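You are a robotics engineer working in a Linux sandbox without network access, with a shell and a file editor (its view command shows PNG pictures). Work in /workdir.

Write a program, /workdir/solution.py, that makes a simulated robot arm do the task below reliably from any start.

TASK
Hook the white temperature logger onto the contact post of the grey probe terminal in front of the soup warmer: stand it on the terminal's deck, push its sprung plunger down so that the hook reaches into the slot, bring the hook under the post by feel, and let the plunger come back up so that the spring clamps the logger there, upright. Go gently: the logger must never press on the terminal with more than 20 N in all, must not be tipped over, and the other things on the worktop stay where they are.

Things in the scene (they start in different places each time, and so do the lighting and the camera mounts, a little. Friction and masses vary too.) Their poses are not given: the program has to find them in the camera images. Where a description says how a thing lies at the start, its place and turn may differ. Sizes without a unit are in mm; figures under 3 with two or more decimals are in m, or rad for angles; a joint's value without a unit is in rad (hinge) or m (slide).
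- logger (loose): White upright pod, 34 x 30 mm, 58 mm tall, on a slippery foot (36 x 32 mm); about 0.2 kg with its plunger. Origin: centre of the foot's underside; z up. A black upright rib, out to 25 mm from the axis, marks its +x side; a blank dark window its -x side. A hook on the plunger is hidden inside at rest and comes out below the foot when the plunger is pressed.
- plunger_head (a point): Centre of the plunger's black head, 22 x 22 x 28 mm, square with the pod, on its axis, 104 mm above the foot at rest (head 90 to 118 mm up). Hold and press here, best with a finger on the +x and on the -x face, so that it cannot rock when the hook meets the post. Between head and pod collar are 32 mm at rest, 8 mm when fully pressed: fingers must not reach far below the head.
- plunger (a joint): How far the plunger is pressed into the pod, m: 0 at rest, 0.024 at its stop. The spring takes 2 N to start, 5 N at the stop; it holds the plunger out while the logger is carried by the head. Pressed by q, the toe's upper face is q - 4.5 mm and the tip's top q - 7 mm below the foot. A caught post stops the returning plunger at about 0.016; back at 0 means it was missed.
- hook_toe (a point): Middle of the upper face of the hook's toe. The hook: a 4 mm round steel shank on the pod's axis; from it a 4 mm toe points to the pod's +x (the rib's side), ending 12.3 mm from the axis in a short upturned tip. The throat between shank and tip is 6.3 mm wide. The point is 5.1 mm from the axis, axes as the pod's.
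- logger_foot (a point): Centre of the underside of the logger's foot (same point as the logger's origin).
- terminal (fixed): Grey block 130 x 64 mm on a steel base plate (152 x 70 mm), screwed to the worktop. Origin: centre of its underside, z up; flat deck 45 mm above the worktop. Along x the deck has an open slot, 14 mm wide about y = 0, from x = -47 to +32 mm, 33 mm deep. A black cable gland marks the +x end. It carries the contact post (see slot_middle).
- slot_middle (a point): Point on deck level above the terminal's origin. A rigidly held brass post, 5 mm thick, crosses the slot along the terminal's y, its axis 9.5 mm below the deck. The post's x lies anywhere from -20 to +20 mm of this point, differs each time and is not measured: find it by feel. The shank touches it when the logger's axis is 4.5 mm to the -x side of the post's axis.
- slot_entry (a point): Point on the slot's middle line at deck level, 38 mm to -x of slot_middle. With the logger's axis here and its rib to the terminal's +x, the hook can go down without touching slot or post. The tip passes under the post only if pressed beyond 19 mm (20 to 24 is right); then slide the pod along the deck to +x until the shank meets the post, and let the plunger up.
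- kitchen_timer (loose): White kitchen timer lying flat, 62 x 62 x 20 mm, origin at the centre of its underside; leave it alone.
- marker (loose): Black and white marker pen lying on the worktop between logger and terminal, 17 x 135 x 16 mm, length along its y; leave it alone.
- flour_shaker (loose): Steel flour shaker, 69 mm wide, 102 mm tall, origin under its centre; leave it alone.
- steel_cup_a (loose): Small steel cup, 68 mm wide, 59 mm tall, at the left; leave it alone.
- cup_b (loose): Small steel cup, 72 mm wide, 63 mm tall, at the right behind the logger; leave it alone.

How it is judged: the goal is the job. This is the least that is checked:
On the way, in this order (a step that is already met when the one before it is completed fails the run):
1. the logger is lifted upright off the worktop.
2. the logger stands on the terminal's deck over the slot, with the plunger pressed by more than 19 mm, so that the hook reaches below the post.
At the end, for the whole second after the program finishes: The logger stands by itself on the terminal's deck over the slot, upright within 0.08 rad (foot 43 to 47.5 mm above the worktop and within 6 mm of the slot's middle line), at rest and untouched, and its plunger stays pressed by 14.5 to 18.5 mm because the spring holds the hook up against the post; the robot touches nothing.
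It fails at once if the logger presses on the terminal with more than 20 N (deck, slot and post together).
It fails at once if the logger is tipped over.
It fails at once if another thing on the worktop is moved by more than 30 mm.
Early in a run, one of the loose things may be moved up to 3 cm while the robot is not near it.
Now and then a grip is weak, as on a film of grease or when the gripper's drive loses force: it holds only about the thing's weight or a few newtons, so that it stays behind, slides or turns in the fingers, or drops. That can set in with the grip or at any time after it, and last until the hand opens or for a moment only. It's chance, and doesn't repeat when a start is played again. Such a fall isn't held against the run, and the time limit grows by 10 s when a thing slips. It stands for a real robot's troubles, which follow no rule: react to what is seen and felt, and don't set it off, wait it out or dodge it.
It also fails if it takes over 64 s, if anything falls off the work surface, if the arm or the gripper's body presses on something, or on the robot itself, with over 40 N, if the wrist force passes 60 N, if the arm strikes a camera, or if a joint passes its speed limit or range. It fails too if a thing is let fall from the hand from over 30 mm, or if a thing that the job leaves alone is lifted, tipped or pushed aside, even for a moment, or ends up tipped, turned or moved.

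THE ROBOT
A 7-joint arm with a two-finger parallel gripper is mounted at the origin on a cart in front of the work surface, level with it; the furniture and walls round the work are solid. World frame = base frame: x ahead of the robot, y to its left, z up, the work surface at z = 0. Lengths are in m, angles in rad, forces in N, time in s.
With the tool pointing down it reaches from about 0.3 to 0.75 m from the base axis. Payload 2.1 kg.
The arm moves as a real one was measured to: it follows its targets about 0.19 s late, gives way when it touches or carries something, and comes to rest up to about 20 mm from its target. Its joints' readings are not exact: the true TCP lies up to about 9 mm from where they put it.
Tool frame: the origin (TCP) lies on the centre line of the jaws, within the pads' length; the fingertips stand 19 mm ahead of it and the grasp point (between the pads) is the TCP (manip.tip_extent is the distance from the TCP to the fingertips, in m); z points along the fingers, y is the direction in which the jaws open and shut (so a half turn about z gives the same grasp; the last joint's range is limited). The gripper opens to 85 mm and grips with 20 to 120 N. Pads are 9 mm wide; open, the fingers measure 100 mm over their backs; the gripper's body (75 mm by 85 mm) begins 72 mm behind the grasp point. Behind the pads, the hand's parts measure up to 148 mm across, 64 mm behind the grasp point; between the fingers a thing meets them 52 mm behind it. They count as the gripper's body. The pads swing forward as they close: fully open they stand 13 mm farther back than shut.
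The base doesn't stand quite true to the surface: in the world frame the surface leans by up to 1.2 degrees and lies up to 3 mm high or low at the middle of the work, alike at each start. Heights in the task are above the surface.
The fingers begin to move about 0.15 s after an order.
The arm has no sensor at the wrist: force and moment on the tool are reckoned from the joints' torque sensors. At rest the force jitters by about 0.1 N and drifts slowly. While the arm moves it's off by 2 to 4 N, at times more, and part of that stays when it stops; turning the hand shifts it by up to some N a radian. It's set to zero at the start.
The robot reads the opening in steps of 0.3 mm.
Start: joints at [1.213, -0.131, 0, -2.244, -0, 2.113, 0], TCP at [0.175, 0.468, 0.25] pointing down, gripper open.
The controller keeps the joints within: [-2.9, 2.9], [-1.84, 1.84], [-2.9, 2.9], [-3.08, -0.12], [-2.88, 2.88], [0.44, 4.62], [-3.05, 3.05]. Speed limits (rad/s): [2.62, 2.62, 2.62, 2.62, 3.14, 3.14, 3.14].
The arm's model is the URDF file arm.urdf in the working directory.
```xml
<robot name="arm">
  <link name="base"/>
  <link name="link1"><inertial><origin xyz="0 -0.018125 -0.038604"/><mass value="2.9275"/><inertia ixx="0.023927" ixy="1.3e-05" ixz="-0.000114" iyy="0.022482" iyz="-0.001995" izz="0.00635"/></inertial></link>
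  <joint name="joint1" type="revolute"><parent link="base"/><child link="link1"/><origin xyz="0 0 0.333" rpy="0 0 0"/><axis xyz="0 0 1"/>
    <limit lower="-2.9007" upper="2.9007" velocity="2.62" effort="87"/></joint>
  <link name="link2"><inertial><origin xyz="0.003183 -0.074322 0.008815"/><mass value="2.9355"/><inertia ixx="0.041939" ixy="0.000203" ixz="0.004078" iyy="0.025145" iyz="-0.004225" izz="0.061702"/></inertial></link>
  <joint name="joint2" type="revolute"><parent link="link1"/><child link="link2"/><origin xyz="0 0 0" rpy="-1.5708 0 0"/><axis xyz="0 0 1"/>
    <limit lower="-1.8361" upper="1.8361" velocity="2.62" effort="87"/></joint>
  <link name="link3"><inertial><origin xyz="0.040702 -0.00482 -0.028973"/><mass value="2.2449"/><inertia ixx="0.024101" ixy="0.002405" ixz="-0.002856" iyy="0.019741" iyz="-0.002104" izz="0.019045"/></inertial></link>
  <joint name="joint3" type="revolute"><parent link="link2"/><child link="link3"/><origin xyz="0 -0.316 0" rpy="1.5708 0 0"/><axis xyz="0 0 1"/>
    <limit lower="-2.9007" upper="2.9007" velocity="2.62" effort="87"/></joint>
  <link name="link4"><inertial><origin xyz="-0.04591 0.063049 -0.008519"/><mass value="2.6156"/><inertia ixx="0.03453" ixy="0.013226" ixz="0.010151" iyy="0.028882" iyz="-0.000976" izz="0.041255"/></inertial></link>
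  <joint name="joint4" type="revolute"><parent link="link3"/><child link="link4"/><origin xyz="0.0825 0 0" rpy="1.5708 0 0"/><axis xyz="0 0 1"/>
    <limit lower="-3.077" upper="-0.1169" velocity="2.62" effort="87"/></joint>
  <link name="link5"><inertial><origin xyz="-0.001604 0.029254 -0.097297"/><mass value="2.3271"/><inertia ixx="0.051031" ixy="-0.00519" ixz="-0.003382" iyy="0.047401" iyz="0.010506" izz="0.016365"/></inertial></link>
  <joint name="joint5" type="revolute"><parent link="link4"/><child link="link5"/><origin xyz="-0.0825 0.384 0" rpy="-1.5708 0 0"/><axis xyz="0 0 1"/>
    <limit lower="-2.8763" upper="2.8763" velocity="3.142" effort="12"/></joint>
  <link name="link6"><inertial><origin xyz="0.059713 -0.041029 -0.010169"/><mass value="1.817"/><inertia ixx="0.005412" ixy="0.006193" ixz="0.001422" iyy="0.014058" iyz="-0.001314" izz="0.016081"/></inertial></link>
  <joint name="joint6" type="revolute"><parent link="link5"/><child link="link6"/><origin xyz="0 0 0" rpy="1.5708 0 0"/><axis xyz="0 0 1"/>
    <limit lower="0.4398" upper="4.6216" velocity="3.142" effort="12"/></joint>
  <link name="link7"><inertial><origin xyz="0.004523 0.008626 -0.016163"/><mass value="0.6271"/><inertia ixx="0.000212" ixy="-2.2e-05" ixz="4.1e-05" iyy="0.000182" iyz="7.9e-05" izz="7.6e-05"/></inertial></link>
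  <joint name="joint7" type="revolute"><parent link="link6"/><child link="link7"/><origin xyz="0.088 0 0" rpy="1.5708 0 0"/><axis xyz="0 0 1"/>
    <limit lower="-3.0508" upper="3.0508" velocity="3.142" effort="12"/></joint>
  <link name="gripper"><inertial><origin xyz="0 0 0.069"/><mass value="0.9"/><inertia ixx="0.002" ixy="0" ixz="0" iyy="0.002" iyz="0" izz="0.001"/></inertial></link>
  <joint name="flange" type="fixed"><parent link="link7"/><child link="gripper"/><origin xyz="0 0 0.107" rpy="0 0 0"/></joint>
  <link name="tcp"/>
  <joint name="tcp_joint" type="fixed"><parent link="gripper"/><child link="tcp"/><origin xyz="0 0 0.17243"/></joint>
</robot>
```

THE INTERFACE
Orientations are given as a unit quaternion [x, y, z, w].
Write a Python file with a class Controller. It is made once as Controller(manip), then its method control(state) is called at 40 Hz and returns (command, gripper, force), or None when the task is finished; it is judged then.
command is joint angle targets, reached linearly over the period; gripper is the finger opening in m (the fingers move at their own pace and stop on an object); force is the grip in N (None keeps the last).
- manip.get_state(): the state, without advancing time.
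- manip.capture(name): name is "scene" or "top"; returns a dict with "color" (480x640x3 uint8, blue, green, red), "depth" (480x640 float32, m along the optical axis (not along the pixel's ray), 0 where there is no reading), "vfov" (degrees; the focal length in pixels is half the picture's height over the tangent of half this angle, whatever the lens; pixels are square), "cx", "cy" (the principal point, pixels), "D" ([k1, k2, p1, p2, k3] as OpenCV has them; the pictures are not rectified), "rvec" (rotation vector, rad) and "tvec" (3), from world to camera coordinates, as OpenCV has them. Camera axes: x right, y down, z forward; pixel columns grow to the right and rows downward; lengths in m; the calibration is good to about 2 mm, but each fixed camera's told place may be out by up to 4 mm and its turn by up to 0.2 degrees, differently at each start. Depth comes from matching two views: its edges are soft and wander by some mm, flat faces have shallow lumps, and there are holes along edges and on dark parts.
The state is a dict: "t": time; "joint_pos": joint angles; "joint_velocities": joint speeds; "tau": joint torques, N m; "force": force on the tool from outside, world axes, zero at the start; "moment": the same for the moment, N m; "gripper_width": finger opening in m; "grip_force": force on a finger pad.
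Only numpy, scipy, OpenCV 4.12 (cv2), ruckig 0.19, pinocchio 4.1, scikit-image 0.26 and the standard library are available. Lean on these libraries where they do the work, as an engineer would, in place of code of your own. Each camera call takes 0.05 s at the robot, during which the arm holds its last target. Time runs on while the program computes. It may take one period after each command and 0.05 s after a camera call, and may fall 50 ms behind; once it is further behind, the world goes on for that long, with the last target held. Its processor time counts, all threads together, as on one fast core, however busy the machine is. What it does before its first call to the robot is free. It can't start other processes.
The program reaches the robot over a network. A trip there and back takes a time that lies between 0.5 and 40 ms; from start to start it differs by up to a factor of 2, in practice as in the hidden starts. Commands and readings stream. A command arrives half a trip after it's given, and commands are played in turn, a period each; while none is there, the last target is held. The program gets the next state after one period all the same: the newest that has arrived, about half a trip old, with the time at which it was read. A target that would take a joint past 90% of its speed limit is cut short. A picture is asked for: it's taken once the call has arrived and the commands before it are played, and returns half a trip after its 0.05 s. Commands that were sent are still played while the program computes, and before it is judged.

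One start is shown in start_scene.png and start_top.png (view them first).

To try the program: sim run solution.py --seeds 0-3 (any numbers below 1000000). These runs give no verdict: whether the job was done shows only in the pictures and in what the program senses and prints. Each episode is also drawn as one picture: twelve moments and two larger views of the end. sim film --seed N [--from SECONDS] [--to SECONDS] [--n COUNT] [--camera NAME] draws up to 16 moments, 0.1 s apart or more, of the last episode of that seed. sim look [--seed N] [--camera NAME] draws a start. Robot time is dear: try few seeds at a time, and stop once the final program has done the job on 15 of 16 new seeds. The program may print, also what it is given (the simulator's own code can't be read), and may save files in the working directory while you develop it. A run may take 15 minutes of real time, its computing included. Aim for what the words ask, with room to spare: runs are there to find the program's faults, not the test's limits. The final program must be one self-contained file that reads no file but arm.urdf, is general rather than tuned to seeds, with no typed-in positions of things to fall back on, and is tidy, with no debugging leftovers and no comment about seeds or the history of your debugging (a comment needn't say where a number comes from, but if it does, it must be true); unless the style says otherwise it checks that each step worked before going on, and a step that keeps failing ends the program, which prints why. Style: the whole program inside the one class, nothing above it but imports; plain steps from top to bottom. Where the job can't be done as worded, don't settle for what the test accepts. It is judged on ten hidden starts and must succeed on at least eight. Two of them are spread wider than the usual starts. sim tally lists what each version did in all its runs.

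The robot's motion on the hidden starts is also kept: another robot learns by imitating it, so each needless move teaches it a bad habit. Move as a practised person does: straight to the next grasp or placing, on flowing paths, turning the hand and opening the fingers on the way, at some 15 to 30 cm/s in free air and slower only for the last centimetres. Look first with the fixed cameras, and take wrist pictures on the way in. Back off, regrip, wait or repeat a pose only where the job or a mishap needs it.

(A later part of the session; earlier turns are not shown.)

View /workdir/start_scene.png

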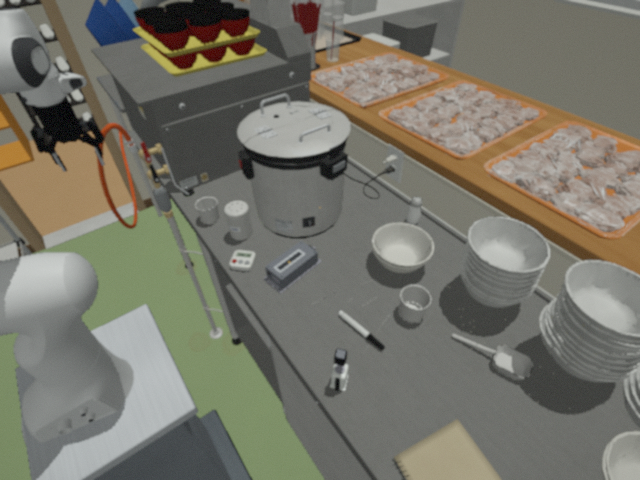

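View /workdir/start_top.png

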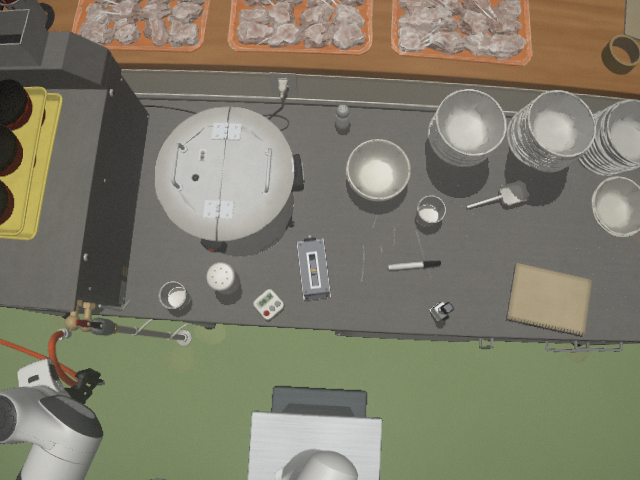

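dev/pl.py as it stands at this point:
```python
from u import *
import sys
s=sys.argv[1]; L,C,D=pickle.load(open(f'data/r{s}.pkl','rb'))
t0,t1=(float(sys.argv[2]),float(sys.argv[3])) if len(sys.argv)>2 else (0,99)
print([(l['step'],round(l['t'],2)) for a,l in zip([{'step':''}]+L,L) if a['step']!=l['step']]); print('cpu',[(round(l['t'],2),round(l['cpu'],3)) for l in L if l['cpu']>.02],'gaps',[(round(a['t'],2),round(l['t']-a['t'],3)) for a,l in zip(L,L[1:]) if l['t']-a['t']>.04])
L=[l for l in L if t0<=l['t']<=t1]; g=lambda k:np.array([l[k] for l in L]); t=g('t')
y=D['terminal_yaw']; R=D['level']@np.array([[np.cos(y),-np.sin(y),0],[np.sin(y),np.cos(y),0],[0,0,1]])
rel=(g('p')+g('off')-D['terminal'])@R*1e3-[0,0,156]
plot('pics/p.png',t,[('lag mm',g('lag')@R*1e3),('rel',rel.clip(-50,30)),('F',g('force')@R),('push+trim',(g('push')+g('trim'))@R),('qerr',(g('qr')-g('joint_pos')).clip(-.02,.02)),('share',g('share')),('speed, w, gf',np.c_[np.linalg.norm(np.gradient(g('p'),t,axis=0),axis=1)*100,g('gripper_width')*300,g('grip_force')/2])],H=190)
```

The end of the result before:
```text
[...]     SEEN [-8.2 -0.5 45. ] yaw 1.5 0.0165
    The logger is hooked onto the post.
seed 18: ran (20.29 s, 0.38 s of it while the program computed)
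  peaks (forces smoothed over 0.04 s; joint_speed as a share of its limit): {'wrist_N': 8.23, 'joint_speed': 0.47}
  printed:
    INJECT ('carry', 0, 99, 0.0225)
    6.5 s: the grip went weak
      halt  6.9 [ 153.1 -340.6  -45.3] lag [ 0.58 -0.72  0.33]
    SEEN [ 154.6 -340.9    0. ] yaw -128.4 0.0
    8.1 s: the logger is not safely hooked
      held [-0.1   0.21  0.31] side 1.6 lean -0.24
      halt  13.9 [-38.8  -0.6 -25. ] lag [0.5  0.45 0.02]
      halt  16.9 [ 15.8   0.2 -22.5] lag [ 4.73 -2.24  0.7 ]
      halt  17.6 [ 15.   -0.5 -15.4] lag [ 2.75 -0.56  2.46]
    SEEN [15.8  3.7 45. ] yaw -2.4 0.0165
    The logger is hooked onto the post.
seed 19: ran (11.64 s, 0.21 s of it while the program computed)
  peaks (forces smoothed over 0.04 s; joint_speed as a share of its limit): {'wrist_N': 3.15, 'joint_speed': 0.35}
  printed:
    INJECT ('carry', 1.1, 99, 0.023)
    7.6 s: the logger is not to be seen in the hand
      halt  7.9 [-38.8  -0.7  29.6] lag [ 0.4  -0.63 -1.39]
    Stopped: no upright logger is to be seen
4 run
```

```bash
cd /workdir; grep drawn data/last.txt; python3 dev/pl.py 18 11 99
```

View /workdir/pics/v.png

View /workdir/pics/p.png

```text
seed 16 drawn, picture: /workdir/pics/film_27_16.png
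seed 17 drawn, picture: /workdir/pics/film_27_17.png
seed 18 drawn, picture: /workdir/pics/film_27_18.png
seed 19 drawn, picture: /workdir/pics/film_27_19.png
[('reach', 0.0), ('grasp', 4.33), ('carry', 5.33), ('recover', 6.53), ('release', 6.88), ('inspect', 8.03), ('reach', 8.11), ('grasp', 8.74), ('carry', 9.67), ('press', 12.41), ('slide', 13.88), ('let_up', 16.91), ('release', 17.63), ('inspect', 18.81)]
cpu [(0.0, 0.312), (3.75, 0.052), (8.11, 0.114)] gaps [(0.0, 0.342), (3.67, 0.083), (4.25, 0.083), (4.81, 0.092), (8.03, 0.083), (8.11, 0.15), (8.66, 0.083), (11.97, 0.092)]
```

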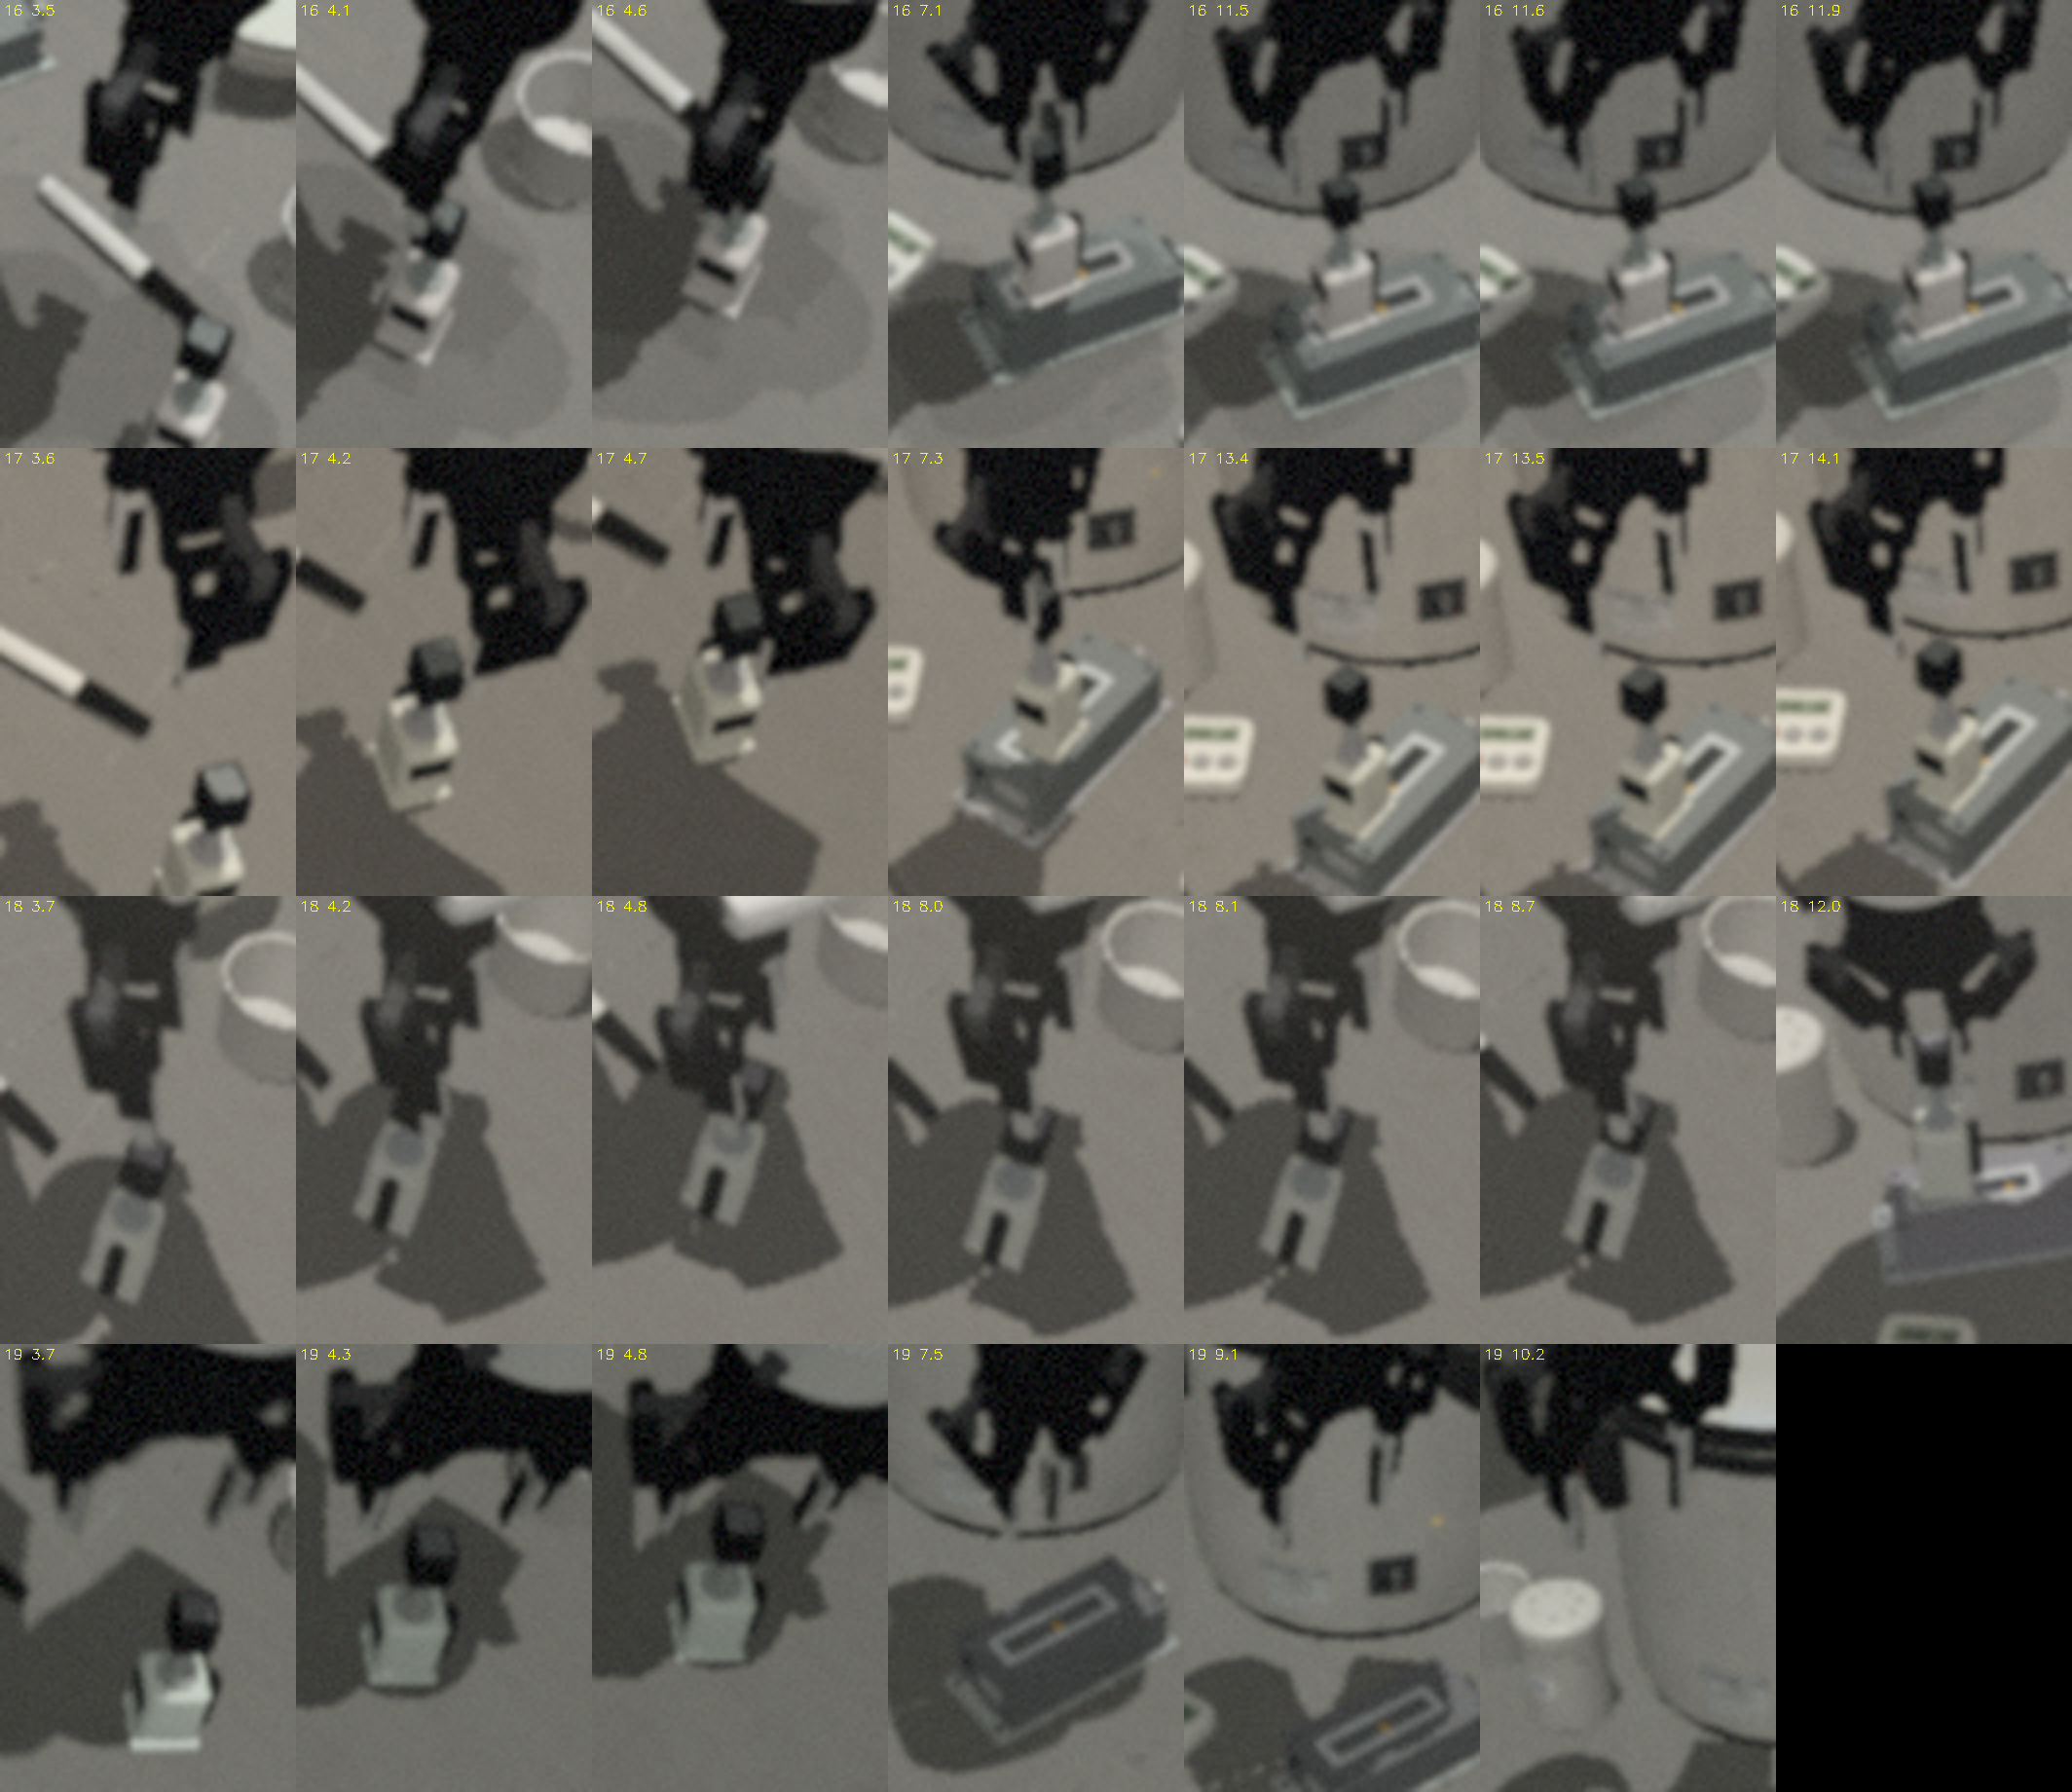

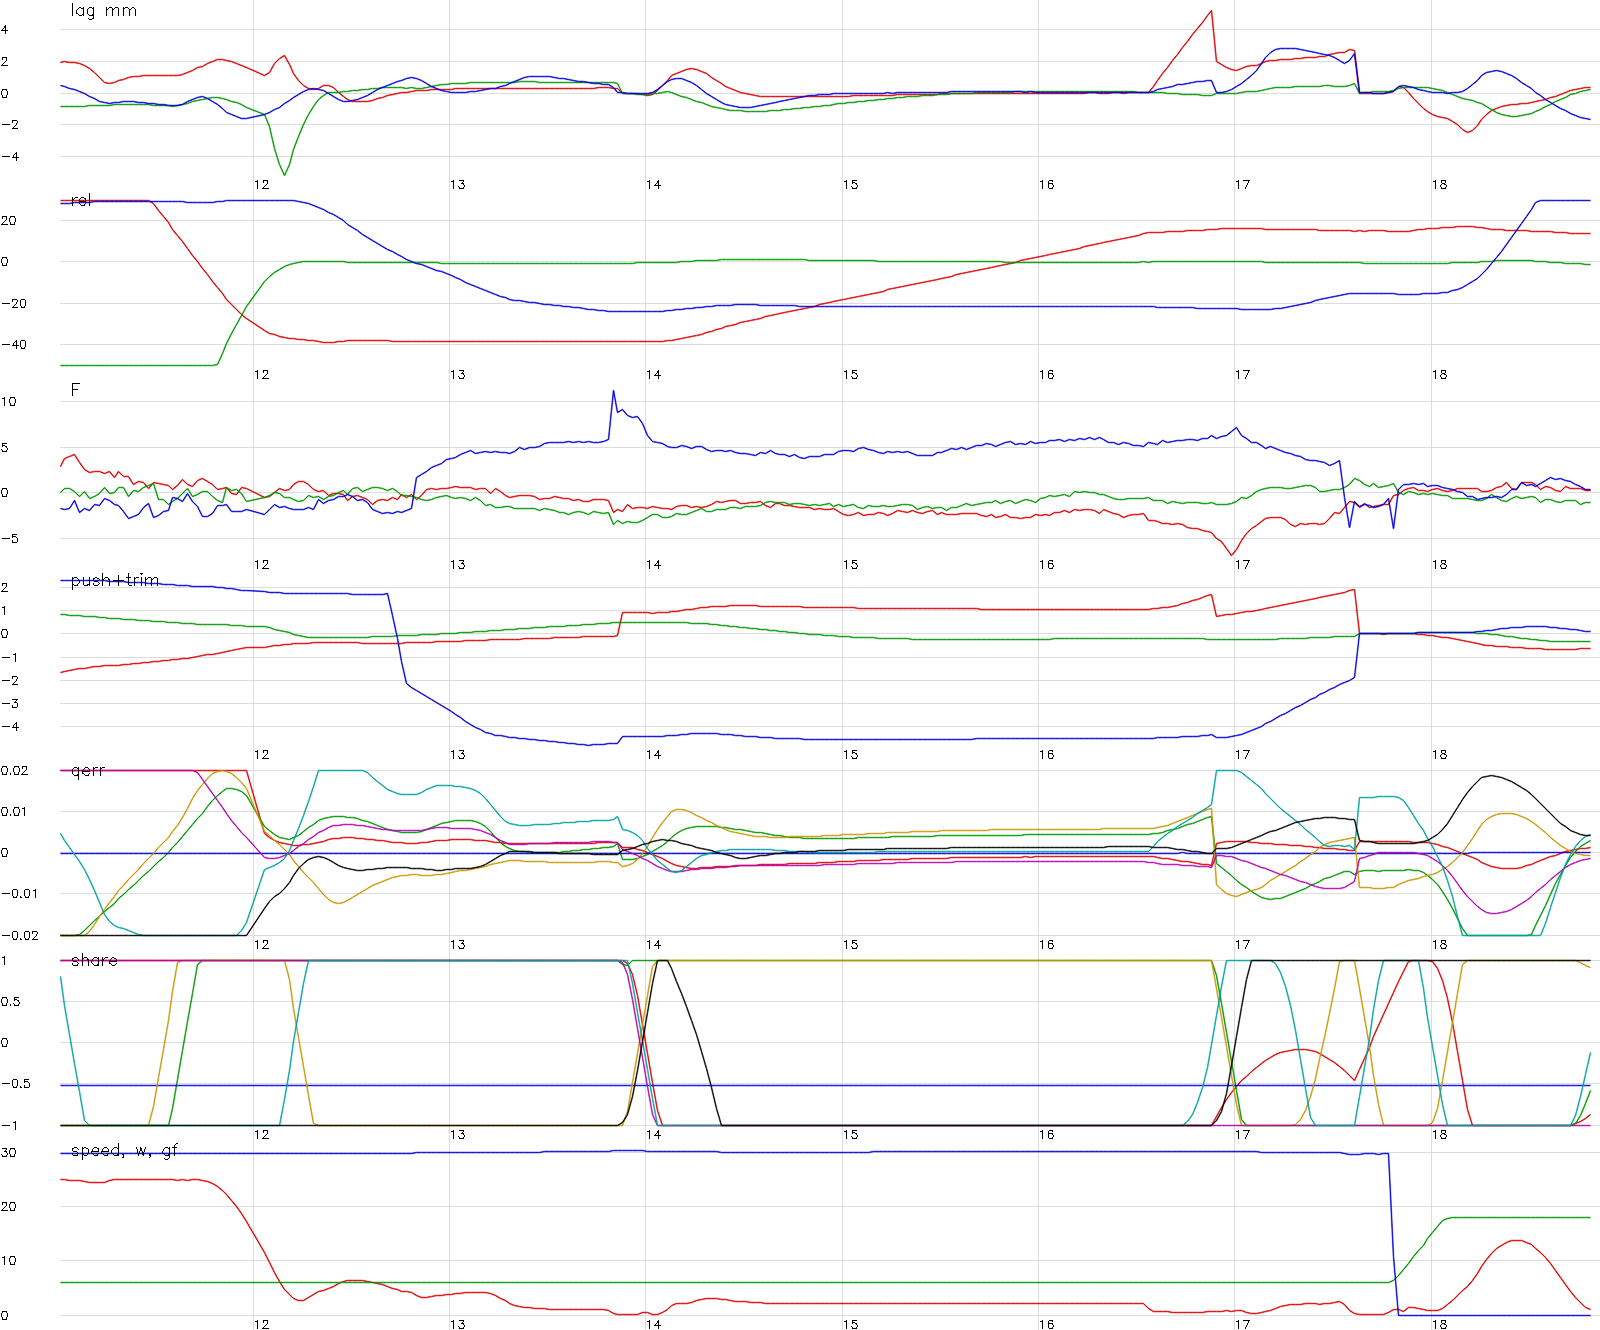

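View /workdir/pics/film_27_19.png

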